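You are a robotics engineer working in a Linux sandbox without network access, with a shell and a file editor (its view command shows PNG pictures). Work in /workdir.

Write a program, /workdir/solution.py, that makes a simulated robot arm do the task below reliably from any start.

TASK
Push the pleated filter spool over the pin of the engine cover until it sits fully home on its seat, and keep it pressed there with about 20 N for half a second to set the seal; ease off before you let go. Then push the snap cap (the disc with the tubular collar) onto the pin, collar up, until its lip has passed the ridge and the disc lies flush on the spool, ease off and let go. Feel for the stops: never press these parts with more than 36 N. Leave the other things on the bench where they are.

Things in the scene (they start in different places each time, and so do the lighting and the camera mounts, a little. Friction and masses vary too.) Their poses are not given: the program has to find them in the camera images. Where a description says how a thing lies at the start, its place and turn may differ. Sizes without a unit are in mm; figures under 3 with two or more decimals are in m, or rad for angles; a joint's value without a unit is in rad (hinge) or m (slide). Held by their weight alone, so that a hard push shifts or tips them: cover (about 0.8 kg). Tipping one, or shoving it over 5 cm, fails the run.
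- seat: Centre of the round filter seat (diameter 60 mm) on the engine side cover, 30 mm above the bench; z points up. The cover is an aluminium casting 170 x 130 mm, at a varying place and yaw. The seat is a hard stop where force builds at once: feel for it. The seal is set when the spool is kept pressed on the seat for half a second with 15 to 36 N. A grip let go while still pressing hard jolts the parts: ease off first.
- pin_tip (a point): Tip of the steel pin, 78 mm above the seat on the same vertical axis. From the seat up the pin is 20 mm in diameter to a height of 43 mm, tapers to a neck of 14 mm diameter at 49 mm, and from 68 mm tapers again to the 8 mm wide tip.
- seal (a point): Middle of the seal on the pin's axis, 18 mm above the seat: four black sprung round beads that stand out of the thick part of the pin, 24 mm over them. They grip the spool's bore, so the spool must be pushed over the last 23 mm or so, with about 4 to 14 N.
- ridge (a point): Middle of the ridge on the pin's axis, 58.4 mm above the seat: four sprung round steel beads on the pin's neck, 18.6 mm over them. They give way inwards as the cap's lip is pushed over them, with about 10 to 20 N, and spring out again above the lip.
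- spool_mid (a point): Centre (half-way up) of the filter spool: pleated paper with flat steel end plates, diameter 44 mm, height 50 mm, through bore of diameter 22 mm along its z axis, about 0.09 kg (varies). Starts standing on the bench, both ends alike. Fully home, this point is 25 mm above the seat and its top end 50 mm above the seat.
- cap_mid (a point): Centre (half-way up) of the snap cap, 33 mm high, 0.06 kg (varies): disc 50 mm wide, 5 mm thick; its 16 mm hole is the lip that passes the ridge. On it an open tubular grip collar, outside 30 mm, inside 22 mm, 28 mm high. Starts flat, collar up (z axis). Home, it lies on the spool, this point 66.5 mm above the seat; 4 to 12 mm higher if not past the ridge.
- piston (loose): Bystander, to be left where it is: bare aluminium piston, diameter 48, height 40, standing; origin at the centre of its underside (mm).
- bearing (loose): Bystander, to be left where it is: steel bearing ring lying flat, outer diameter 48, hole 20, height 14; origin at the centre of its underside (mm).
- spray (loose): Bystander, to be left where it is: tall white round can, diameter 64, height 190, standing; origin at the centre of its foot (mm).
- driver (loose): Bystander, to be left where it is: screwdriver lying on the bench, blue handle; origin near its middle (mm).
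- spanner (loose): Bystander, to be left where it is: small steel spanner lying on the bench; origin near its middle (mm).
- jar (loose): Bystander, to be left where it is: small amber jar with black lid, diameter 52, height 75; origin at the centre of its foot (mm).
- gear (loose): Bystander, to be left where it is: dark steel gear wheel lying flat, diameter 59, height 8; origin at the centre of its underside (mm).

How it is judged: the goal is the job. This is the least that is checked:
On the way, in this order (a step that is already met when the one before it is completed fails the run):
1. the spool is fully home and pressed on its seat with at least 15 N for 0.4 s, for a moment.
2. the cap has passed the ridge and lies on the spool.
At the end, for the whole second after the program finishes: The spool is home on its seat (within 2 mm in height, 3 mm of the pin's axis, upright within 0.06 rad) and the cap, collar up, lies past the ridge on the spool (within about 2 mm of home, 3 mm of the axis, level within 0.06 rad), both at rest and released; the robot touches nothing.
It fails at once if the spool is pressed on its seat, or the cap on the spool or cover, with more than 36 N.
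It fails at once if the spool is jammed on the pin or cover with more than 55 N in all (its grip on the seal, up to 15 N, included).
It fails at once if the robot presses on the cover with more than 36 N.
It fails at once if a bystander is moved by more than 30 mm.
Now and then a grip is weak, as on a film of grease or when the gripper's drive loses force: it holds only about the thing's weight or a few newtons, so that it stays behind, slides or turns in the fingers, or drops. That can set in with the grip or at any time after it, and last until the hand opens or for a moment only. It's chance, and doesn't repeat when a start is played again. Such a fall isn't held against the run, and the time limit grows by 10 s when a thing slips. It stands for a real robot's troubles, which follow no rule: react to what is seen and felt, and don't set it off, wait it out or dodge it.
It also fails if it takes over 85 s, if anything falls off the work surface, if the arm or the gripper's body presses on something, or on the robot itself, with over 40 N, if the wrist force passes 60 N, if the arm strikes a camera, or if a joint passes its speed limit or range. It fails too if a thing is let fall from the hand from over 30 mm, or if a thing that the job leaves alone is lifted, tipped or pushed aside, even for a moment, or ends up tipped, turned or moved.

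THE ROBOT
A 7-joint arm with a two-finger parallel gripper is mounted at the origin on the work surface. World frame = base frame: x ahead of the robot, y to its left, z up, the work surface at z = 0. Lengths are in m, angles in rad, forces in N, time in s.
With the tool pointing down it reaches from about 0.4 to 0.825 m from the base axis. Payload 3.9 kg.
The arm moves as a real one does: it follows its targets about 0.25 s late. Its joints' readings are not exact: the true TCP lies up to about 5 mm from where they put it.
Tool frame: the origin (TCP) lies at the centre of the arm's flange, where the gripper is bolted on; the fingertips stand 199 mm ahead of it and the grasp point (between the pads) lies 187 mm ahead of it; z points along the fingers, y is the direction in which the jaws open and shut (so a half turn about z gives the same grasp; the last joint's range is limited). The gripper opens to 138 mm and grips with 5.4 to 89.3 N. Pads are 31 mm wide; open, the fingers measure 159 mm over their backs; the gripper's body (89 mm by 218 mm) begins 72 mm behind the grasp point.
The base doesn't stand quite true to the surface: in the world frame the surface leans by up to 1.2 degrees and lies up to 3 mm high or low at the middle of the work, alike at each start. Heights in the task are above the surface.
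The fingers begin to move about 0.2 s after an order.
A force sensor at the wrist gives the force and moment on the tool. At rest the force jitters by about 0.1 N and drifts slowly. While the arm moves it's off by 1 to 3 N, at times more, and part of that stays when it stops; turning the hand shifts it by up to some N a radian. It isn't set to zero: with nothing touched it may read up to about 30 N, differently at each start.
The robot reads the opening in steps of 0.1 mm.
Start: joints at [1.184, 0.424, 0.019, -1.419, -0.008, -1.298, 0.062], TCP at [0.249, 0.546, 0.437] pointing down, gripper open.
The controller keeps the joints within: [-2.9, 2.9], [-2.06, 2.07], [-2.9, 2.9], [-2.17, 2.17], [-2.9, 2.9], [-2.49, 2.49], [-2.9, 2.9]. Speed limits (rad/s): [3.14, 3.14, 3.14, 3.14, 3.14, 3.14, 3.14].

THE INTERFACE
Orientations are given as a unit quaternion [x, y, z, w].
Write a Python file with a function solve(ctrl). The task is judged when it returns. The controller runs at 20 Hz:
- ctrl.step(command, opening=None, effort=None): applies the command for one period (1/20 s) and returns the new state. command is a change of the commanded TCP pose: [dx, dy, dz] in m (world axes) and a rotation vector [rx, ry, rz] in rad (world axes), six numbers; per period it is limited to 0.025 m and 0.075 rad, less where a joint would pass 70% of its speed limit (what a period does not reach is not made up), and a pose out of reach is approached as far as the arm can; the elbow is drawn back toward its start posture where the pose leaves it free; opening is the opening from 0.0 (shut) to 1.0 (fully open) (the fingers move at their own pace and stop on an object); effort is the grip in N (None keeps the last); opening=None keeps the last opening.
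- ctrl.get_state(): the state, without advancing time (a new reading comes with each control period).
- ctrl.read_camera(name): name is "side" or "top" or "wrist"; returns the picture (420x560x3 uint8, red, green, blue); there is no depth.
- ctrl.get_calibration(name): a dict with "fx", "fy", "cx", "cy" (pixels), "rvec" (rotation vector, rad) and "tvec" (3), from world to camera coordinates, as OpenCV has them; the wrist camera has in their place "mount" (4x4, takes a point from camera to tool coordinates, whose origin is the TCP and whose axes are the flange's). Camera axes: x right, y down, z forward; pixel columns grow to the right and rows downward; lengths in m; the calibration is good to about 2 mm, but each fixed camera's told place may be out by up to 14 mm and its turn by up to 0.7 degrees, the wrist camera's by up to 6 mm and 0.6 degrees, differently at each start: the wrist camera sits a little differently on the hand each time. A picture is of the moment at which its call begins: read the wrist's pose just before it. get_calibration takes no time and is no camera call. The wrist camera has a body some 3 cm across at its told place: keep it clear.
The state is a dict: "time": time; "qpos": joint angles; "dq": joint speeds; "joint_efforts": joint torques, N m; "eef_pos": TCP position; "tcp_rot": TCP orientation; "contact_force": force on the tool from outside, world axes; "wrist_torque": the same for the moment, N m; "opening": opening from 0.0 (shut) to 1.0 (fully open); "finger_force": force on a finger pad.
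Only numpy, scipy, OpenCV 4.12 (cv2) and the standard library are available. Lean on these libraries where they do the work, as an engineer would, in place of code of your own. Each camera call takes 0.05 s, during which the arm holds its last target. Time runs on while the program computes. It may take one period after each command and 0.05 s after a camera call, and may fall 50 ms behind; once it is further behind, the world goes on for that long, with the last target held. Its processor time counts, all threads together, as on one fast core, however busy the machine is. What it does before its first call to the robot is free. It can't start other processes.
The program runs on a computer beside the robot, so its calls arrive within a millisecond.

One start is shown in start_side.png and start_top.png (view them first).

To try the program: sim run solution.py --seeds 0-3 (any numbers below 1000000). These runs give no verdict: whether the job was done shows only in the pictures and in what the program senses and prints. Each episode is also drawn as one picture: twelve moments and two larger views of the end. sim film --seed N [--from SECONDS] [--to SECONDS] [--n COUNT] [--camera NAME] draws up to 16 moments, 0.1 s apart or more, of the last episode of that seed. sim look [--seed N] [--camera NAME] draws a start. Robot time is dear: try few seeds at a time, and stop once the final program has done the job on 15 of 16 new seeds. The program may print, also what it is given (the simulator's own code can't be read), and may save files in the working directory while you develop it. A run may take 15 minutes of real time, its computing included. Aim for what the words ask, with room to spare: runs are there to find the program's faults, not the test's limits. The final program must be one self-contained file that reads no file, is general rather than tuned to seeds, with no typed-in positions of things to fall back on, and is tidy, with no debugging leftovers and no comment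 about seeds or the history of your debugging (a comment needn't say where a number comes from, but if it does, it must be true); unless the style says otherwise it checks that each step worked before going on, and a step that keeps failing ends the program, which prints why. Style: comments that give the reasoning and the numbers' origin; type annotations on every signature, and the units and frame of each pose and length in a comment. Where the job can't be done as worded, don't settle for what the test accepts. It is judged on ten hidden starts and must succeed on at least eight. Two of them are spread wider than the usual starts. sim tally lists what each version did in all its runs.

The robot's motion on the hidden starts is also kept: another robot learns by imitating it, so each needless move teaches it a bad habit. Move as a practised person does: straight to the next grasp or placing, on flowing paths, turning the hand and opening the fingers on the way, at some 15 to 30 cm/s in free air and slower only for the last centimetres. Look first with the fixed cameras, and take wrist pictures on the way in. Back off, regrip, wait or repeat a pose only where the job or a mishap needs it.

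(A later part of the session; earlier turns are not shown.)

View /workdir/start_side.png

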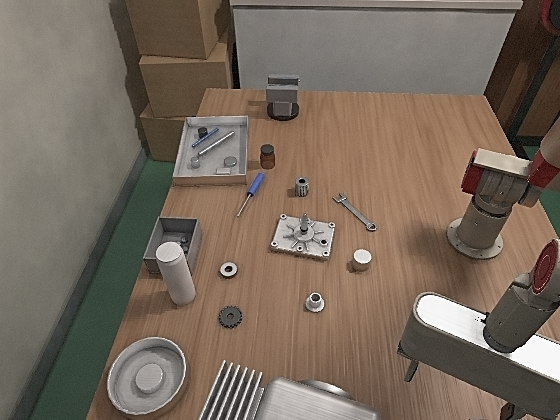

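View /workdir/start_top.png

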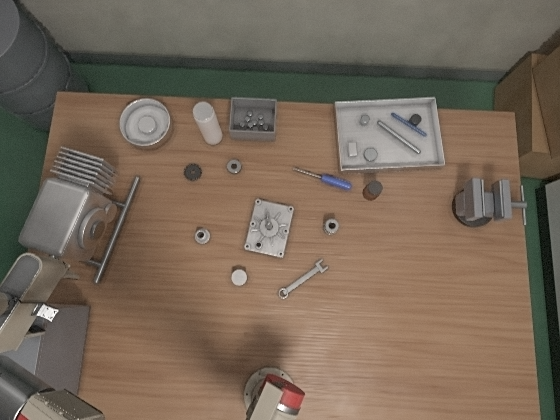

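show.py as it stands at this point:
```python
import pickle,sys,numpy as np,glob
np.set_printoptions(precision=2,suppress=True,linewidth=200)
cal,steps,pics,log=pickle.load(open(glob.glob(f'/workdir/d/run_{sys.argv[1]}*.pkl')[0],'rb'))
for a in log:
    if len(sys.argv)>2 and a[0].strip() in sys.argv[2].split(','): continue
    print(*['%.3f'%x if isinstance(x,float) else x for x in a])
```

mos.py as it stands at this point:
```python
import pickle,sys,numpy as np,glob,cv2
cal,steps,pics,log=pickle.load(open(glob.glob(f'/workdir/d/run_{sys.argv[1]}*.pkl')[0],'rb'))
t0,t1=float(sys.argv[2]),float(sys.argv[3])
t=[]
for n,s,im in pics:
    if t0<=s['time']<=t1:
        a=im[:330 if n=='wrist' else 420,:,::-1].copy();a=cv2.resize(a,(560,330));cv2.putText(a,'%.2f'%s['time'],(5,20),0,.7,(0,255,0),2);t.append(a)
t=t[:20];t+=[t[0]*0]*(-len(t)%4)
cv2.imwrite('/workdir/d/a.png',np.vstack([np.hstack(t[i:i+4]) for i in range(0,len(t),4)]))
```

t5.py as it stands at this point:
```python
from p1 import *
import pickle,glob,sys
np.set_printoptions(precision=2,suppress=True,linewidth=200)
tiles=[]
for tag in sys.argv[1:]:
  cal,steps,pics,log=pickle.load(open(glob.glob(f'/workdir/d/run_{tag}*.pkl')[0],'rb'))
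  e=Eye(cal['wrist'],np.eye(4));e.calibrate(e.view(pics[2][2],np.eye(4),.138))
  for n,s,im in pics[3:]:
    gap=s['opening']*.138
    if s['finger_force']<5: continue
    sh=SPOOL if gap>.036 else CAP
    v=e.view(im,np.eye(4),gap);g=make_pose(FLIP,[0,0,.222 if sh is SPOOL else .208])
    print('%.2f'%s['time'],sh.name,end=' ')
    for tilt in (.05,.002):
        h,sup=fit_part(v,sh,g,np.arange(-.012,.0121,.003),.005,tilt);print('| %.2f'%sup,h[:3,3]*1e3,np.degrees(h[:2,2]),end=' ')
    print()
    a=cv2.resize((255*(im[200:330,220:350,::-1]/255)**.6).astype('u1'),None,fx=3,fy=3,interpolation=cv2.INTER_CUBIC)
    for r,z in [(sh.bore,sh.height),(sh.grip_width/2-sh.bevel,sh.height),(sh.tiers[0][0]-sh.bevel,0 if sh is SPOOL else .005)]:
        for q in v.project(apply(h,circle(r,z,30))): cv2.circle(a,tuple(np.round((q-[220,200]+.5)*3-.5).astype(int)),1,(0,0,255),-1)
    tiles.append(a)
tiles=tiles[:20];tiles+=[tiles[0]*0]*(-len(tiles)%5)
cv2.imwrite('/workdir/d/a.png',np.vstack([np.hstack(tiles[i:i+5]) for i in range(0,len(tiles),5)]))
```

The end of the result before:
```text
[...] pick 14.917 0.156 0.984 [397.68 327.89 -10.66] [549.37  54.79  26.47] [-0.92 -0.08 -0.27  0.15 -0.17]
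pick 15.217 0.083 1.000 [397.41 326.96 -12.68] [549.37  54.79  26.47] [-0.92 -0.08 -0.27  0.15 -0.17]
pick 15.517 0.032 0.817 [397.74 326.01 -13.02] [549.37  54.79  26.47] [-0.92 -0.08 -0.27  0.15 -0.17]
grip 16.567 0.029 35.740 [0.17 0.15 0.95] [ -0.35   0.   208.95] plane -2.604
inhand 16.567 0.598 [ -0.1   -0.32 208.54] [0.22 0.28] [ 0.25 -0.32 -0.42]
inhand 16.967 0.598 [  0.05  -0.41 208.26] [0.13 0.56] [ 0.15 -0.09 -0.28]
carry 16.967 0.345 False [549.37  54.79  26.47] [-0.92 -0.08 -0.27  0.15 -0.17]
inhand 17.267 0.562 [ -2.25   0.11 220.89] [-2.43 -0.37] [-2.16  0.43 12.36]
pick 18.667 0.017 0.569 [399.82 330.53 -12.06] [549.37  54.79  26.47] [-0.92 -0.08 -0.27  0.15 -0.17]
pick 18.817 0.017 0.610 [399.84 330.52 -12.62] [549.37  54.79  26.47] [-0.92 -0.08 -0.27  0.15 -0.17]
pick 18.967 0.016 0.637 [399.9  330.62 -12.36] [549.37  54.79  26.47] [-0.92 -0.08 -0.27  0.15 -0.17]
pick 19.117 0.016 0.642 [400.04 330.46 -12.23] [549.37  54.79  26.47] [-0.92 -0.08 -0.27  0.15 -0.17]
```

```bash
cd /workdir; python3 show.py 5786 pick,carry,inhand | sed -n 1,190p | awk 'NR%2==0' | head -100; python3 mos.py 5534 15 20; cp d/a.png d/b.png; python3 t5.py 5534 5588 | tail -30
```

View /workdir/d/b.png

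```text
P 5.367 [  1.05  11.87 110.92  89.  ] [-0.08  1.53  0.94] 31.000 [0. 0.] 42.634 34.967
P 5.467 [  3.91   3.68 103.69  83.  ] [ 0.55 -0.66 -0.23] 31.000 [0. 0.] 42.634 34.967
P 5.567 [ 0.5  -0.27 96.57 77.  ] [-0.5   0.43  0.25] 31.000 [0. 0.] 42.634 34.967
hover 5.667 5 [569.9   42.07  27.03] [-0.3  -0.65  0.66  0.31 -0.2 ]
P 5.767 [-0.2  -0.96 83.53 68.  ] [ 0.47 -0.42  0.33] 31.000 [0. 0.] 42.634 34.966
P 5.867 [-0.16 -0.9  78.33 62.  ] [-0.02 -0.72  0.24] 31.000 [0. 0.] 42.634 34.967
P 5.967 [-0.03 -0.42 73.05 56.  ] [-0.49  1.03  0.19] 31.000 [0. 0.] 42.634 34.967
P 6.067 [ 0.02 -0.2  67.36 50.  ] [-0.54  0.58  0.58] 31.000 [0. 0.] 42.634 34.967
P 6.167 [ 0.05 -0.14 61.47 44.  ] [0.16 0.5  0.38] 31.000 [0. 0.] 42.634 34.967
P 6.267 [ 0.09 -0.14 55.52 38.  ] [ 0.44 -0.72 -0.1 ] 31.000 [0. 0.] 42.634 34.967
P 6.367 [ 0.1  -0.15 49.53 32.  ] [-0.05  1.36 -0.12] 31.000 [0. 0.] 42.634 34.966
P 6.517 [-0.07 -0.17 41.03 26.  ] [ 0.13 -0.07 -0.24] 31.000 [0. 0.] 42.634 34.967
P 6.617 [-0.   -0.41 36.32 20.  ] [-0.33 -0.47 -0.26] 31.000 [0. 0.] 42.634 34.967
P 6.717 [-0.03 -0.51 31.   14.  ] [ 0.73  0.47 -0.73] 31.000 [0. 0.] 42.634 34.969
P 6.817 [-0.04 -0.62 25.33  8.59] [0.95 0.19 0.96] 31.000 [0. 0.] 42.634 34.969
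P 6.917 [-0.08 -0.74 19.46  5.89] [-0.47 -0.7   1.58] 31.000 [0. 0.] 42.634 34.970
P 7.017 [-0.25 -1.08 15.08  4.38] [-1.97 -0.87  7.47] 31.000 [-0.01 -0.01] 42.634 34.972
P 7.167 [-0.36 -1.04  9.32  3.49] [-1.92 -0.88  6.46] 26.386 [-0.02 -0.01] 42.634 34.975
P 7.267 [-0.35 -1.05  7.08  2.72] [-2.65 -1.69  5.98] 26.145 [-0.14 -0.07] 42.634 34.975
P 7.367 [-0.21 -0.94  5.47  2.1 ] [-2.57 -1.13  5.47] 25.946 [-0.3  -0.16] 42.634 34.973
P 7.467 [ 0.09 -0.58  4.26  1.56] [-1.75 -1.39  4.48] 25.906 [-0.32 -0.17] 42.634 34.972
P 7.567 [ 0.07 -0.57  3.42  1.16] [-1.86 -1.48  5.64] 25.898 [-0.33 -0.18] 42.634 34.974
P 7.667 [ 0.02 -0.58  2.7   0.48] [-1.48 -1.68  4.63] 25.898 [-0.33 -0.18] 42.634 34.974
P 7.767 [ 0.02 -0.57  2.22 -0.19] [-1.82 -1.77  5.12] 25.898 [-0.33 -0.18] 42.634 34.975
P 7.867 [ 0.02 -0.58  1.61 -0.86] [-1.72 -1.82  5.25] 25.898 [-0.33 -0.18] 42.634 34.974
P 7.967 [-0.03 -0.58  0.85 -1.52] [-1.26 -2.1   5.17] 25.898 [-0.33 -0.18] 42.634 34.975
P 8.067 [-0.06 -0.6   0.21 -2.15] [-1.28 -1.58  5.44] 25.898 [-0.33 -0.18] 42.634 34.975
P 8.167 [-0.06 -0.63 -0.4  -2.79] [-1.07 -2.07  5.38] 25.898 [-0.33 -0.18] 42.634 34.975
P 8.267 [-0.05 -0.62 -1.   -3.49] [-1.39 -1.78  4.88] 25.898 [-0.33 -0.18] 42.634 34.974
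P 8.367 [-0.09 -0.66 -1.72 -4.12] [-1.25 -1.78  5.47] 25.898 [-0.33 -0.18] 42.634 34.975
P 8.467 [-0.09 -0.66 -2.39 -4.81] [-0.41 -2.09  4.66] 25.898 [-0.33 -0.18] 42.634 34.974
P 8.567 [-0.1  -0.7  -2.86 -5.37] [-1.2  -2.12  6.8 ] 25.898 [-0.33 -0.18] 42.634 34.960
P 8.667 [-0.1  -0.7  -2.92 -5.71] [-2.15 -2.06 10.39] 25.898 [-0.33 -0.18] 42.634 34.956
P 8.767 [-0.08 -0.72 -2.94 -6.  ] [-3.01 -2.04 13.15] 25.898 [-0.33 -0.18] 42.634 34.954
P 8.867 [-0.07 -0.72 -2.97 -6.22] [-3.55 -1.91 15.9 ] 25.898 [-0.33 -0.18] 42.634 34.952
P 8.967 [-0.08 -0.73 -3.   -6.4 ] [-4.14 -1.78 17.93] 25.898 [-0.33 -0.18] 42.634 34.950
P 9.067 [-0.07 -0.74 -3.02 -6.53] [-4.64 -1.69 19.89] 25.898 [-0.33 -0.18] 42.634 34.947
P 9.167 [-0.07 -0.75 -3.04 -6.61] [-5.12 -1.49 21.71] 25.898 [-0.33 -0.18] 42.634 34.947
P 9.267 [-0.08 -0.75 -3.07 -6.67] [-5.39 -1.37 23.16] 25.898 [-0.33 -0.18] 42.634 34.946
P 9.367 [-0.08 -0.73 -3.08 -6.69] [-5.66 -0.96 24.4 ] 25.898 [-0.33 -0.18] 42.634 34.949
P 9.467 [-0.08 -0.73 -3.09 -6.67] [-6.04 -1.   25.81] 25.898 [-0.33 -0.18] 42.634 34.948
P 9.567 [-0.08 -0.74 -3.11 -6.61] [-6.34 -0.92 27.15] 25.898 [-0.33 -0.18] 42.634 34.948
P 9.667 [-0.09 -0.74 -3.12 -6.52] [-6.68 -0.76 28.3 ] 25.898 [-0.33 -0.18] 42.634 34.949
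P 9.767 [-0.1  -0.74 -3.13 -6.4 ] [-6.93 -0.71 29.34] 25.898 [-0.33 -0.18] 42.634 34.948
P 9.867 [-0.09 -0.75 -3.13 -6.26] [-7.4  -0.63 30.38] 25.898 [-0.33 -0.18] 42.634 34.949
P 9.967 [-0.1  -0.75 -3.16 -6.09] [-7.79 -0.65 31.37] 25.898 [-0.33 -0.18] 42.634 34.948
home 10.067 spool -3.163 [-7.95 -0.58 31.75] 25.898
E 10.217 -0.008 [-8.62 -0.43 33.42]
E 10.317 0.001 [-8.65 -0.51 32.66]
E 10.417 0.066 [-6.64 -0.74 25.01]
E 10.517 0.144 [-3.16 -1.07 16.69]
E 10.617 0.203 [-0.85 -1.44 11.57]
E 10.717 0.233 [ 0.4  -1.23  9.09]
E 10.817 0.262 [ 0.71 -1.68  7.71]
E 10.917 0.281 [ 0.79 -1.67  6.35]
E 11.017 0.312 [ 0.78 -1.74  5.01]
grip 14.017 0.029 36.163 [-0.38 -0.43  1.11] [  0.16   0.   209.11] plane 2.444
P 15.817 [  3.97  -7.   104.7   85.99] [-0.58  0.52 -0.51] 31.000 [0. 0.] 28.930 34.974
P 15.917 [  2.28  -0.55 101.2   79.99] [-0.04  1.33 -0.12] 31.000 [0. 0.] 28.930 34.972
P 16.017 [ 1.92 -0.46 95.73 73.99] [ 0.2  -1.18  0.13] 31.000 [0. 0.] 28.930 34.974
hover 16.117 4 [569.65  45.15  26.99] [-0.33 -0.69  0.39  0.4  -0.21]
P 16.217 [ 1.26 -4.26 81.4  68.34] [ 0.62 -2.6  -0.51] 31.000 [0. 0.] 28.930 34.975
P 16.317 [ 1.02 -1.03 75.75 65.99] [ 0.11  0.77 -0.36] 31.000 [0. 0.] 28.930 34.973
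P 16.417 [ 0.53 -0.01 71.66 64.96] [ 0.1   0.41 -0.38] 31.000 [0. 0.] 28.930 34.974
P 16.517 [ 0.5  -0.99 68.8  64.15] [-0.15  0.47 -0.08] 31.000 [0. 0.] 28.930 34.972
P 16.617 [ 0.5  -0.89 66.93 63.42] [-0.51  0.91 -0.39] 31.000 [0. 0.] 28.930 34.972
P 16.717 [ 0.39 -0.82 65.62 62.77] [-0.27  0.04 -0.29] 31.000 [0. 0.] 28.930 34.974
P 16.867 [ 0.27 -0.31 64.47 61.65] [-0.52  0.39  1.08] 31.000 [0. 0.] 28.930 34.972
P 16.967 [ 0.25 -0.06 63.96 60.8 ] [-0.75  0.83  3.  ] 31.000 [0. 0.] 28.930 34.973
P 17.067 [ 0.31 -0.01 63.58 60.13] [-1.57  1.28  5.93] 31.000 [-0.  0.] 28.930 34.975
P 17.167 [ 0.45  0.01 63.09 59.48] [-2.26  0.79  7.35] 31.000 [-0.04  0.02] 28.930 34.976
P 17.267 [ 0.52 -0.08 62.33 58.69] [-1.53  0.97  6.54] 31.000 [-0.05  0.03] 28.930 34.976
P 17.367 [ 0.37 -0.07 61.22 57.79] [-1.27  1.53  4.56] 31.000 [-0.05  0.03] 28.930 34.975
P 17.467 [ 0.24 -0.07 59.89 56.74] [-0.76  0.9   1.53] 31.000 [-0.05  0.03] 28.930 34.973
P 17.567 [ 0.21 -0.12 58.79 55.84] [-0.36  1.21  1.94] 31.000 [-0.05  0.03] 28.930 34.974
P 17.667 [ 0.2  -0.16 57.8  54.96] [-0.63  1.2   1.8 ] 31.000 [-0.05  0.03] 28.930 34.973
P 17.767 [ 0.16 -0.21 56.72 53.98] [-0.44  1.27  0.54] 31.000 [-0.05  0.03] 28.930 34.972
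P 17.867 [ 0.13 -0.28 55.44 52.94] [-0.34  1.42 -0.86] 31.000 [-0.05  0.03] 28.930 34.972
P 17.967 [ 0.12 -0.35 54.29 51.89] [-0.45  1.37 -1.06] 31.000 [-0.05  0.03] 28.930 34.973
P 18.067 [ 0.13 -0.32 54.06 51.08] [-0.3   1.4   1.32] 31.000 [-0.05  0.03] 28.930 34.976
P 18.167 [ 0.14 -0.23 53.4  51.09] [-0.1   1.32  2.55] 14.000 [-0.05  0.03] 28.930 34.976
P 18.267 [ 0.22 -0.38 52.78 51.17] [-0.8   1.64  5.57] 14.000 [-0.05  0.03] 28.930 34.973
P 18.367 [ 0.36 -0.36 52.74 50.99] [-1.09  1.5   7.22] 14.000 [-0.05  0.03] 28.930 34.977
P 18.467 [ 0.38 -0.37 52.73 50.78] [-1.38  1.64  7.9 ] 14.000 [-0.05  0.03] 28.930 34.977
P 18.567 [ 0.39 -0.36 52.72 50.59] [-1.5   1.6   8.33] 14.000 [-0.05  0.03] 28.930 34.977
P 18.667 [ 0.39 -0.36 52.71 50.44] [-1.66  1.57  9.19] 14.000 [-0.05  0.03] 28.930 34.978
P 18.767 [ 0.4  -0.36 52.71 50.32] [-1.8   1.46  9.99] 14.000 [-0.05  0.03] 28.930 34.978
P 18.867 [ 0.41 -0.35 52.7  50.22] [-2.02  1.5  10.71] 14.000 [-0.05  0.03] 28.930 34.978
P 18.967 [ 0.41 -0.37 52.68 50.14] [-2.18  1.56 11.26] 14.000 [-0.05  0.03] 28.930 34.978
P 19.067 [ 0.42 -0.35 52.68 50.06] [-2.39  1.38 11.87] 14.000 [-0.05  0.03] 28.930 34.978
P 19.167 [ 0.42 -0.35 52.67 50.  ] [-2.5   1.39 12.32] 14.000 [-0.05  0.03] 28.930 34.978
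home 19.267 cap 2.666 [-2.5   1.4  12.36] 14.000
E 19.417 0.002 [-2.55  1.41 12.82]
E 19.517 0.008 [-2.37  1.44 12.71]
E 19.617 0.008 [-2.44  1.38 12.48]
5.07 spool | 0.88 [  0.36  -0.95 217.2 ] [0.43 0.71] | 0.89 [  0.72  -0.38 217.23] [0.01 0.03] 
5.47 spool | 0.88 [  0.46  -0.86 217.32] [0.32 0.59] | 0.92 [  0.64  -0.39 217.47] [0.03 0.04] 
5.77 spool | 0.83 [  0.56  -0.75 217.2 ] [0.4  0.48] | 0.84 [  0.78  -0.35 217.38] [0.04 0.02] 
6.47 spool | 0.84 [  0.62  -0.91 216.87] [0.55 0.67] | 0.83 [  0.99  -0.36 216.97] [0.04 0.03] 
6.82 spool | 0.79 [  0.73  -0.78 216.9 ] [0.3  0.55] | 0.81 [  0.95  -0.32 216.96] [0.01 0.01] 
7.37 spool | 0.74 [  0.64   0.08 217.21] [ 0.29 -0.43] | 0.78 [  0.78  -0.25 217.28] [ 0.04 -0.03] 
8.32 spool | 0.82 [  0.24   0.35 217.5 ] [ 0.5 -0.7] | 0.79 [  0.6   -0.21 217.55] [ 0.04 -0.04] 
8.97 spool | 0.75 [  0.21   0.15 217.48] [ 0.51 -0.47] | 0.75 [  0.49  -0.23 217.67] [ 0.06 -0.01] 
12.17 spool | 0.64 [  0.21   0.52 215.96] [ 1.18 -0.86] | 0.58 [  1.08  -0.23 216.25] [0.06 0.02] 
16.57 cap | 0.66 [ -0.08  -0.36 208.4 ] [0.36 0.4 ] | 0.60 [ -0.04  -0.16 208.74] [0.02 0.01] 
16.97 cap | 0.62 [ -0.    -0.43 208.42] [0.2  0.52] | 0.60 [  0.02  -0.17 208.62] [0.01 0.02] 
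17.27 cap | 0.57 [ -0.3   -0.4  209.27] [0.56 0.43] | 0.52 [ -0.2   -0.19 209.65] [0.03 0.01] 
5.12 spool | 0.93 [  0.11  -0.42 218.13] [ 0.37 -0.09] | 0.93 [  0.33  -0.48 218.19] [ 0.07 -0.01] 
5.53 spool | 0.92 [  0.29  -0.3  218.15] [ 0.19 -0.24] | 0.89 [  0.39  -0.49 218.21] [ 0.03 -0.01] 
5.83 spool | 0.86 [  0.77  -0.61 217.86] [-0.25  0.12] | 0.89 [  0.63  -0.51 217.81] [-0.04  0.01] 
6.72 spool | 0.88 [  1.26  -0.46 217.39] [-0.51 -0.05] | 0.85 [  1.04  -0.49 217.21] [-0.11 -0.01] 
7.08 spool | 0.84 [  1.27  -0.49 217.46] [-0.57  0.01] | 0.83 [  1.    -0.49 217.28] [-0.1 -0. ] 
7.62 spool | 0.84 [  1.16  -0.39 217.65] [-0.58 -0.08] | 0.82 [  0.92  -0.46 217.38] [-0.1  -0.01] 
8.68 spool | 0.85 [  1.08  -0.34 217.47] [-0.44 -0.11] | 0.86 [  0.85  -0.44 217.35] [-0.09  0.  ] 
9.28 spool | 0.86 [  0.67  -0.67 217.47] [0.01 0.27] | 0.85 [  0.69  -0.46 217.45] [0.01 0.03] 
12.78 spool | 0.71 [  0.35  -0.25 216.75] [ 0.72 -0.16] | 0.71 [  0.77  -0.35 217.05] [ 0.08 -0.02] 
16.93 cap | 0.54 [  1.28  -0.28 207.39] [-0.21  0.18] | 0.55 [  1.29  -0.18 207.18] [0.   0.01] 
17.32 cap | 0.52 [  1.88  -1.21 206.87] [-0.9   1.88] | 0.50 [  1.39  -0.16 206.96] [0.01 0.01] 
17.62 cap | 0.48 [  0.6   -1.91 210.77] [-2.03  2.02] | 0.45 [ -1.16  -0.82 212.23] [-0.03  0.01] 
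17.93 cap | 0.55 [  2.8   -0.69 206.59] [-2.15  0.89] | 0.52 [  2.45  -0.27 205.43] [-0.03  0.02] 
18.27 cap | 0.58 [  2.88  -0.49 205.86] [-1.25  0.42] | 0.58 [  2.73  -0.31 204.93] [-0.08  0.02] 
18.82 cap | 0.58 [  2.71  -0.55 204.15] [-0.13  0.57] | 0.60 [  2.69  -0.26 204.09] [0.   0.02] 
19.43 cap | 0.56 [  2.89  -0.36 204.25] [-0.51  0.24] | 0.59 [  2.69  -0.27 204.16] [0.01 0.01] 
22.18 cap | 0.59 [  1.94  -0.8  204.53] [0.94 0.99] | 0.55 [  2.37  -0.25 204.64] [0.03 0.01]
```

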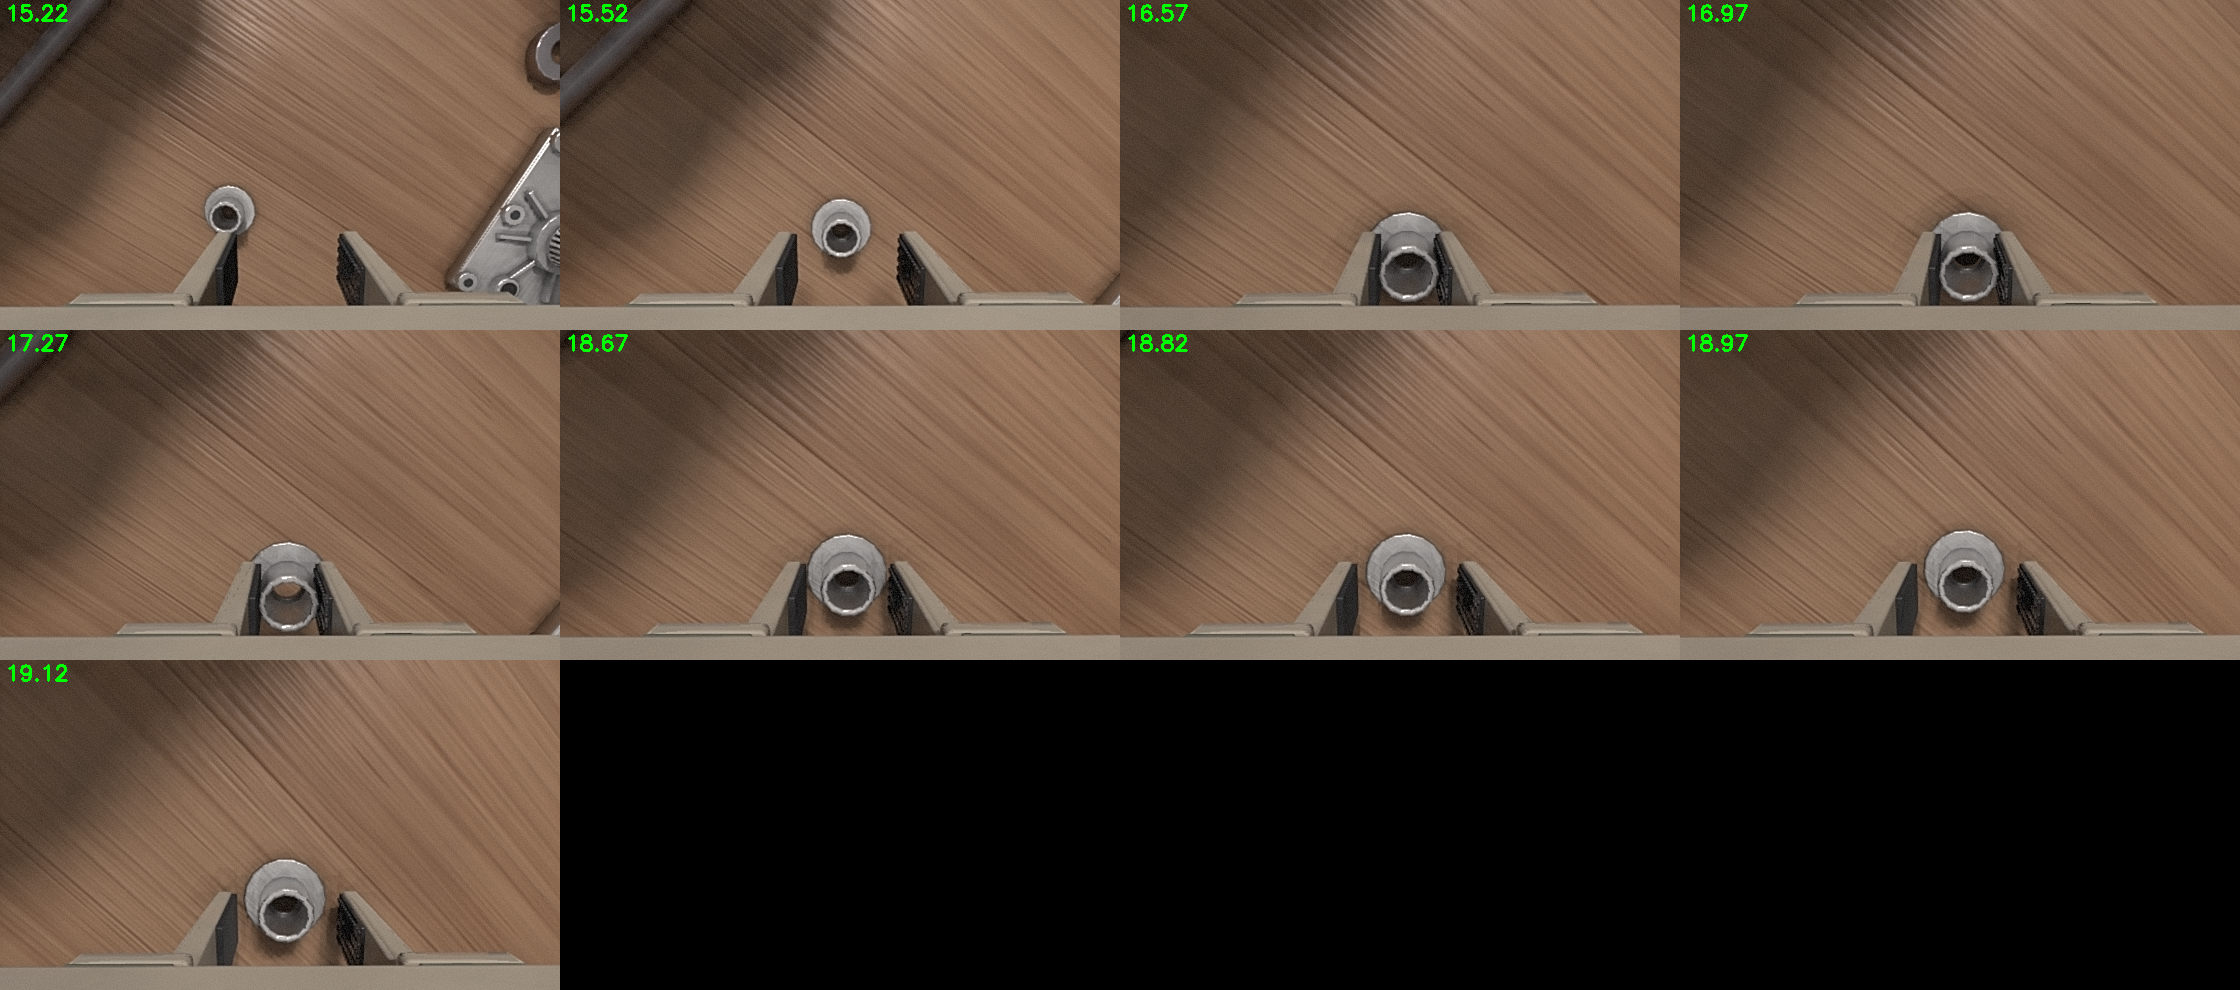

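```bash
cd /workdir; cat > fz.py <<'E'
import pickle,sys,numpy as np,glob,cv2
np.set_printoptions(precision=2,suppress=True,linewidth=200)
def load(tag): return pickle.load(open(glob.glob(f'/workdir/d/run_{tag}*.pkl')[0],'rb'))
if __name__=='__main__':
  for tag,t0,t1 in (('5786',8.3,11.2),('5588',11,13.9),('5534',10.4,13.2)):
    cal,steps,pics,log=load(tag);c=np.cumsum([s[0][:3] for s in steps],0);ref=None
    print(tag)
    for i,(cmd,op,s) in enumerate(steps):
        if t0<s['time']<t1 and i%2==0:
            if ref is None: ref=(c[i],s)
            r=ref[1];print('%.2f'%s['time'],(c[i]-ref[0])*1e3,(s['eef_pos']-r['eef_pos'])*1e3,s['contact_force']-r['contact_force'],(s['joint_efforts']-r['joint_efforts'])[[0,1,3,5]],(s['qpos']-r['qpos'])[[0,1,2,3,5]]*1e3)
E
python3 fz.py
```

```text
5786
8.32 [0. 0. 0.] [0. 0. 0.] [0. 0. 0.] [0. 0. 0. 0.] [0. 0. 0. 0. 0.]
8.42 [ 0.01 -0.   -0.63] [ 0.    0.   -0.62] [ 0.23 -0.19  0.26] [ 0.08  0.31 -0.1   0.01] [-1.36  0.46  1.99 -0.87  1.41]
8.52 [ 0.01 -0.01 -1.32] [-0.   -0.02 -1.33] [ 0.33 -0.32  0.23] [ 0.05  0.08 -0.09  0.  ] [-2.71  1.06  3.89 -1.8   2.97]
8.62 [ 0.02 -0.01 -1.88] [ 0.03 -0.06 -1.49] [-0.82 -0.28  4.05] [-0.03  1.73 -0.55  0.42] [-3.99  1.02  5.58 -2.13  3.25]
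8.72 [ 0.03 -0.01 -2.22] [ 0.04 -0.07 -1.53] [-1.56 -0.08  7.06] [-0.11  2.91 -1.05  0.7 ] [-5.14  0.78  7.2  -2.44  3.4 ]
8.82 [ 0.03 -0.01 -2.51] [ 0.05 -0.07 -1.56] [-2.21 -0.03  9.8 ] [-0.12  3.72 -1.33  0.88] [-6.23  0.55  8.75 -2.73  3.5 ]
8.92 [ 0.03 -0.01 -2.73] [ 0.08 -0.07 -1.58] [-2.93  0.11 12.18] [-0.38  4.04 -1.64  1.2 ] [-7.28  0.34 10.25 -2.96  3.52]
9.02 [ 0.03 -0.02 -2.91] [ 0.11 -0.08 -1.6 ] [-3.49  0.43 14.3 ] [-0.41  4.19 -1.9   1.4 ] [-8.25  0.17 11.6  -3.14  3.51]
9.12 [ 0.03 -0.02 -3.04] [ 0.12 -0.08 -1.63] [-3.93  0.74 16.25] [-0.57  4.43 -2.07  1.61] [-9.16  0.01 12.9  -3.33  3.46]
9.22 [ 0.04 -0.02 -3.12] [ 0.15 -0.1  -1.65] [-4.34  0.84 17.65] [-0.74  4.23 -2.35  1.75] [-10.04  -0.13  14.1   -3.46   3.38]
9.32 [ 0.04 -0.02 -3.18] [ 0.15 -0.27 -1.67] [-4.65  0.94 19.  ] [-0.79  3.86 -2.6   1.84] [-10.89  -0.23  14.59  -3.53   3.47]
9.42 [ 0.04 -0.02 -3.21] [ 0.16 -0.41 -1.69] [-5.02  1.16 20.36] [-0.86  3.63 -2.83  1.91] [-11.73  -0.34  15.22  -3.6    3.49]
9.52 [ 0.04 -0.02 -3.18] [ 0.19 -0.39 -1.69] [-5.35  1.3  21.76] [-1.02  3.23 -2.97  1.96] [-12.53  -0.46  16.39  -3.67   3.32]
9.62 [ 0.04 -0.02 -3.12] [ 0.22 -0.41 -1.71] [-5.65  1.45 22.88] [-0.99  2.69 -3.18  2.01] [-13.29  -0.55  17.43  -3.74   3.19]
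9.72 [ 0.03 -0.02 -3.03] [ 0.25 -0.42 -1.72] [-5.81  1.59 24.17] [-1.14  1.99 -3.22  1.94] [-14.03  -0.65  18.37  -3.79   3.06]
9.82 [ 0.03 -0.02 -2.92] [ 0.28 -0.44 -1.73] [-6.34  1.79 24.92] [-1.22  1.19 -3.44  2.03] [-14.74  -0.73  19.32  -3.83   2.9 ]
9.92 [ 0.03 -0.01 -2.78] [ 0.32 -0.44 -1.74] [-6.67  1.73 26.04] [-1.22  0.5  -3.55  2.04] [-15.44  -0.82  20.32  -3.87   2.71]
10.02 [ 0.03 -0.01 -2.6 ] [ 0.36 -0.43 -1.74] [-7.04  1.92 26.96] [-1.38 -0.38 -3.49  1.92] [-16.09  -0.9   21.28  -3.91   2.55]
10.17 [ 0.01 -0.01 -1.26] [ 0.41 -0.42 -1.77] [-7.56  2.1  28.32] [-1.43 -1.78 -3.7   1.8 ] [-17.04  -1.    22.65  -3.96   2.29]
10.27 [-0.01  0.01  1.24] [ 0.44 -0.41 -1.76] [-7.83  2.08 28.8 ] [-1.51 -5.53 -3.12  1.29] [-17.54  -1.05  23.37  -3.96   2.12]
10.37 [-0.04  0.02  3.74] [ 0.4  -0.41 -1.72] [-7.23  1.8  24.6 ] [-1.35 -8.39 -1.94  0.1 ] [-18.09  -1.37  24.19  -4.3    2.41]
10.47 [-0.06  0.03  4.97] [ 0.36 -0.41 -1.64] [-3.85  1.32 15.76] [ -0.86 -13.35  -0.21  -0.66] [-18.82  -1.74  25.27  -4.57   2.36]
10.57 [-0.06  0.03  5.2 ] [ 0.38 -0.35 -1.58] [-0.84  0.56  9.  ] [ -0.51 -17.41   0.93  -1.36] [-19.73  -2.01  26.78  -4.68   1.97]
10.67 [-0.06  0.03  5.38] [ 0.41 -0.28 -1.53] [0.99 0.39 5.32] [ -0.1  -19.63   1.57  -1.72] [-20.62  -2.22  28.31  -4.73   1.49]
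10.77 [-0.06  0.03  5.69] [ 0.49  0.01 -1.51] [1.64 0.09 3.65] [ -0.16 -20.55   1.8   -1.95] [-21.39  -2.37  30.59  -4.8    0.8 ]
10.87 [-0.07  0.03  6.05] [ 0.54  0.2  -1.48] [1.82 0.18 2.22] [ -0.16 -21.54   2.03  -1.99] [-22.02  -2.53  32.26  -4.89   0.35]
10.97 [-0.07  0.03  6.34] [ 0.55  0.19 -1.46] [1.84 0.11 1.02] [ -0.05 -22.36   2.15  -2.09] [-22.64  -2.7   33.1   -5.02   0.35]
11.07 [-0.07  0.03  6.54] [ 0.47  0.15 -1.41] [ 1.87 -0.37 -2.95] [  0.09 -25.08   2.68  -2.18] [-23.29  -3.13  33.9   -5.51   0.82]
11.17 [-0.07  0.03  6.54] [-0.    1.   -1.24] [ 1.84  2.47 -9.67] [  0.3  -29.17   3.81  -2.15] [-24.01  -4.29  35.3   -6.2    0.86]
5588
11.07 [0. 0. 0.] [0. 0. 0.] [0. 0. 0.] [0. 0. 0. 0.] [0. 0. 0. 0. 0.]
11.18 [ 0.   -0.   -0.26] [ 0.   -0.02 -0.03] [-0.38 -0.01  1.42] [-0.14  0.64 -0.17  0.23] [-0.2  -0.02  0.27 -0.1   0.12]
11.28 [ 0.   -0.01 -0.48] [ 0.   -0.   -0.05] [-0.85  0.04  2.75] [-0.11  1.25 -0.32  0.32] [-0.38 -0.05  0.57 -0.18  0.2 ]
11.38 [ 0.   -0.01 -0.67] [ 0.01 -0.   -0.06] [-0.99  0.02  3.99] [-0.23  1.62 -0.44  0.45] [-0.56 -0.09  0.84 -0.25  0.27]
11.47 [ 0.   -0.01 -0.84] [ 0.02 -0.   -0.07] [-1.45 -0.08  4.96] [-0.26  2.09 -0.56  0.61] [-0.74 -0.11  1.1  -0.3   0.32]
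11.57 [ 0.   -0.01 -0.98] [ 0.01 -0.01 -0.08] [-1.64 -0.04  5.84] [-0.23  2.48 -0.69  0.7 ] [-0.91 -0.15  1.35 -0.39  0.38]
11.68 [ 0.   -0.02 -1.1 ] [ 0.01 -0.   -0.09] [-1.85 -0.07  6.62] [-0.18  2.86 -0.83  0.8 ] [-1.07 -0.18  1.61 -0.46  0.43]
11.78 [ 0.   -0.02 -1.2 ] [ 0.01 -0.01 -0.11] [-2.05  0.05  7.23] [-0.29  3.17 -0.94  0.85] [-1.24 -0.2   1.85 -0.51  0.49]
11.88 [ 0.   -0.02 -1.3 ] [ 0.02 -0.   -0.11] [-2.27 -0.02  7.79] [-0.3   3.35 -0.99  0.96] [-1.4  -0.25  2.1  -0.57  0.53]
11.97 [ 0.   -0.02 -1.37] [ 0.01 -0.01 -0.12] [-2.47 -0.05  8.26] [-0.29  3.53 -0.98  0.9 ] [-1.56 -0.28  2.32 -0.63  0.54]
12.07 [ 0.   -0.02 -1.44] [ 0.01  0.01 -0.11] [-2.56 -0.02  8.66] [-0.38  3.66 -1.18  1.04] [-1.69 -0.32  2.55 -0.68  0.57]
12.18 [ 0.   -0.02 -1.51] [ 0.01  0.01 -0.12] [-2.74 -0.05  9.08] [-0.37  3.82 -1.04  0.99] [-1.85 -0.35  2.77 -0.74  0.6 ]
12.28 [ 0.01 -0.02 -1.55] [ 0.01 -0.   -0.13] [-2.75 -0.04  9.4 ] [-0.3   3.98 -1.04  1.09] [-1.99 -0.37  2.97 -0.78  0.62]
12.38 [ 0.01 -0.02 -1.59] [ 0.01  0.   -0.13] [-2.85 -0.04  9.73] [-0.36  4.13 -1.23  1.17] [-2.13 -0.4   3.19 -0.82  0.62]
12.47 [ 0.01 -0.02 -1.62] [ 0.02  0.   -0.13] [-2.96 -0.01 10.12] [-0.36  4.12 -1.22  1.1 ] [-2.28 -0.43  3.39 -0.85  0.62]
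12.57 [ 0.01 -0.02 -1.64] [ 0.02  0.   -0.14] [-3.02  0.04 10.43] [-0.36  4.17 -1.2   1.18] [-2.4  -0.44  3.57 -0.88  0.62]
12.68 [ 0.01 -0.02 -1.66] [ 0.02  0.01 -0.14] [-3.01  0.08 10.66] [-0.41  4.2  -1.27  1.19] [-2.51 -0.47  3.76 -0.9   0.61]
12.78 [ 0.01 -0.02 -1.67] [ 0.03  0.01 -0.13] [-3.15  0.09 10.8 ] [-0.53  4.08 -1.3   1.18] [-2.63 -0.5   3.93 -0.91  0.58]
12.93 [-0.    0.01  0.83] [ 0.03  0.01 -0.15] [-3.21  0.   11.1 ] [-0.39  3.15 -1.19  1.13] [-2.8  -0.5   4.18 -0.94  0.55]
13.03 [-0.01  0.05  3.13] [ 0.04  0.01 -0.15] [-3.35  0.08 11.18] [-0.44 -2.01 -0.13  0.29] [-2.87 -0.5   4.3  -0.94  0.52]
13.12 [-0.02  0.07  4.7 ] [ 0.04  0.02 -0.15] [-3.28  0.09 11.3 ] [-0.53 -7.98  1.37 -1.04] [-2.94 -0.52  4.44 -0.95  0.49]
13.22 [-0.02  0.09  6.09] [ 0.08  0.07 -0.13] [-1.33  0.25  9.43] [ -0.46 -13.36   2.92  -1.64] [-3.02 -0.43  4.68 -0.71 -0.07]
13.32 [-0.02  0.11  7.25] [ 0.13  0.13 -0.11] [0.94 0.73 7.64] [ -0.33 -18.08   4.22  -2.11] [-3.14 -0.31  5.02 -0.39 -0.79]
13.43 [-0.03  0.12  8.13] [ 0.09  0.14 -0.05] [3.36 0.67 2.35] [ -0.14 -19.67   5.28  -2.74] [-3.35 -0.48  5.39 -0.47 -1.01]
13.53 [-0.03  0.13  8.63] [0.04 0.14 0.01] [ 4.13  0.72 -0.9 ] [ -0.03 -21.67   6.3   -2.9 ] [-3.55 -0.72  5.72 -0.68 -0.9 ]
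13.62 [-0.03  0.13  9.12] [-0.    0.12  0.04] [ 4.28  0.56 -2.85] [  0.06 -23.33   6.9   -2.89] [-3.74 -0.91  5.94 -0.92 -0.66]
13.72 [-0.03  0.14  9.59] [-0.04  0.1   0.07] [ 4.17  0.48 -4.64] [  0.08 -24.42   7.58  -2.97] [-3.91 -1.08  6.14 -1.12 -0.45]
13.82 [-0.03  0.15  9.98] [-0.07  0.08  0.1 ] [ 4.27  0.4  -6.24] [  0.19 -25.38   7.89  -2.9 ] [-4.07 -1.23  6.34 -1.28 -0.29]
5534
10.42 [0. 0. 0.] [0. 0. 0.] [0. 0. 0.] [0. 0. 0. 0.] [0. 0. 0. 0. 0.]
10.52 [ 0.   -0.01 -0.35] [ 0.05  0.   -0.08] [-0.71  0.21  3.32] [-0.08  1.18 -0.51  0.3 ] [-0.4   0.07  0.55 -0.07  0.24]
10.62 [ 0.   -0.01 -0.64] [ 0.08 -0.01 -0.13] [-1.37  0.28  5.64] [-0.13  2.1  -0.73  0.58] [-0.8   0.06  1.08 -0.18  0.45]
10.72 [ 0.   -0.01 -0.9 ] [ 0.09 -0.03 -0.16] [-1.69  0.36  7.46] [-0.26  2.87 -0.96  0.78] [-1.18  0.01  1.58 -0.3   0.6 ]
10.82 [ 0.   -0.02 -1.13] [ 0.1  -0.03 -0.19] [-2.04  0.48  9.21] [-0.32  3.51 -1.17  0.89] [-1.54 -0.04  2.1  -0.43  0.76]
10.92 [ 0.   -0.02 -1.33] [ 0.1  -0.03 -0.22] [-2.59  0.47 10.55] [-0.26  4.02 -1.34  1.07] [-1.89 -0.09  2.58 -0.55  0.83]
11.02 [ 0.   -0.02 -1.49] [ 0.11 -0.03 -0.22] [-2.85  0.62 11.74] [-0.35  4.49 -1.45  1.18] [-2.23 -0.17  3.07 -0.66  0.91]
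11.12 [ 0.   -0.03 -1.63] [ 0.11 -0.02 -0.23] [-3.03  0.66 12.72] [-0.38  5.02 -1.54  1.31] [-2.55 -0.25  3.53 -0.75  0.97]
11.22 [ 0.   -0.03 -1.75] [ 0.11 -0.02 -0.25] [-3.4   0.68 13.5 ] [-0.42  5.24 -1.64  1.36] [-2.86 -0.31  3.97 -0.86  1.02]
11.32 [ 0.   -0.03 -1.85] [ 0.12 -0.02 -0.25] [-3.74  0.68 14.28] [-0.42  5.52 -1.77  1.37] [-3.17 -0.37  4.42 -0.94  1.05]
11.42 [ 0.   -0.03 -1.93] [ 0.12 -0.02 -0.25] [-3.77  0.7  15.04] [-0.43  5.72 -1.85  1.49] [-3.47 -0.44  4.83 -1.02  1.07]
11.52 [ 0.   -0.03 -1.99] [ 0.12 -0.02 -0.27] [-3.93  0.85 15.57] [-0.52  5.84 -1.89  1.55] [-3.76 -0.48  5.24 -1.08  1.07]
11.62 [ 0.   -0.03 -2.04] [ 0.13 -0.02 -0.27] [-4.16  0.78 16.3 ] [-0.5   5.89 -2.03  1.71] [-4.04 -0.53  5.63 -1.14  1.07]
11.72 [ 0.   -0.03 -2.08] [ 0.14 -0.02 -0.28] [-4.29  0.97 16.7 ] [-0.5   5.93 -2.04  1.77] [-4.31 -0.57  6.02 -1.19  1.04]
11.82 [ 0.   -0.03 -2.1 ] [ 0.14 -0.01 -0.29] [-4.44  0.87 17.09] [-0.55  5.88 -2.1   1.79] [-4.56 -0.61  6.39 -1.25  1.01]
11.92 [ 0.   -0.03 -2.11] [ 0.16  0.   -0.28] [-4.42  0.95 17.59] [-0.49  5.83 -2.15  1.78] [-4.8  -0.66  6.75 -1.26  0.97]
12.02 [ 0.   -0.03 -2.11] [ 0.16  0.   -0.29] [-4.62  0.95 18.  ] [-0.53  5.73 -2.27  1.8 ] [-5.04 -0.68  7.09 -1.29  0.93]
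12.12 [ 0.   -0.03 -2.1 ] [ 0.17  0.   -0.3 ] [-4.67  1.04 18.38] [-0.59  5.6  -2.31  1.81] [-5.28 -0.71  7.43 -1.33  0.87]
12.27 [ 0.   -0.01 -0.84] [ 0.19  0.01 -0.3 ] [-4.93  1.01 18.88] [-0.57  5.33 -2.27  1.85] [-5.61 -0.76  7.9  -1.35  0.8 ]
12.37 [-0.    0.03  1.66] [ 0.19  0.01 -0.3 ] [-4.92  0.95 19.08] [-0.56  2.02 -1.73  1.47] [-5.76 -0.78  8.14 -1.36  0.75]
12.47 [-0.01  0.06  3.72] [ 0.21  0.02 -0.31] [-5.04  0.9  19.17] [-0.58 -4.46 -0.34  0.08] [-5.87 -0.77  8.33 -1.36  0.69]
12.57 [-0.01  0.08  5.28] [ 0.25  0.06 -0.3 ] [-3.71  1.1  18.15] [ -0.51 -11.04   1.33  -0.65] [-5.97 -0.7   8.59 -1.18  0.27]
12.67 [-0.01  0.1   6.54] [ 0.25  0.12 -0.25] [-0.78  1.06 12.94] [ -0.39 -14.2    2.9   -1.42] [-6.13 -0.76  9.03 -1.09 -0.19]
12.77 [-0.01  0.11  7.04] [ 0.22  0.15 -0.17] [1.79 0.81 7.34] [ -0.19 -17.72   4.11  -1.98] [-6.4  -0.95  9.52 -1.12 -0.56]
12.87 [-0.01  0.12  7.34] [ 0.18  0.16 -0.11] [2.57 0.76 4.  ] [ -0.11 -19.63   4.91  -2.41] [-6.66 -1.18  9.96 -1.3  -0.6 ]
12.97 [-0.01  0.12  7.76] [ 0.14  0.15 -0.08] [2.67 0.68 2.03] [ -0.06 -20.92   5.42  -2.36] [-6.93 -1.37 10.3  -1.5  -0.44]
13.07 [-0.01  0.13  8.16] [ 0.11  0.14 -0.06] [2.63 0.72 0.56] [ -0.01 -21.92   5.92  -2.34] [-7.16 -1.54 10.6  -1.67 -0.31]
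13.17 [-0.01  0.14  8.49] [ 0.08  0.13 -0.04] [ 2.64  0.51 -0.69] [  0.06 -22.77   6.12  -2.37] [-7.4  -1.68 10.91 -1.83 -0.2 ]
```

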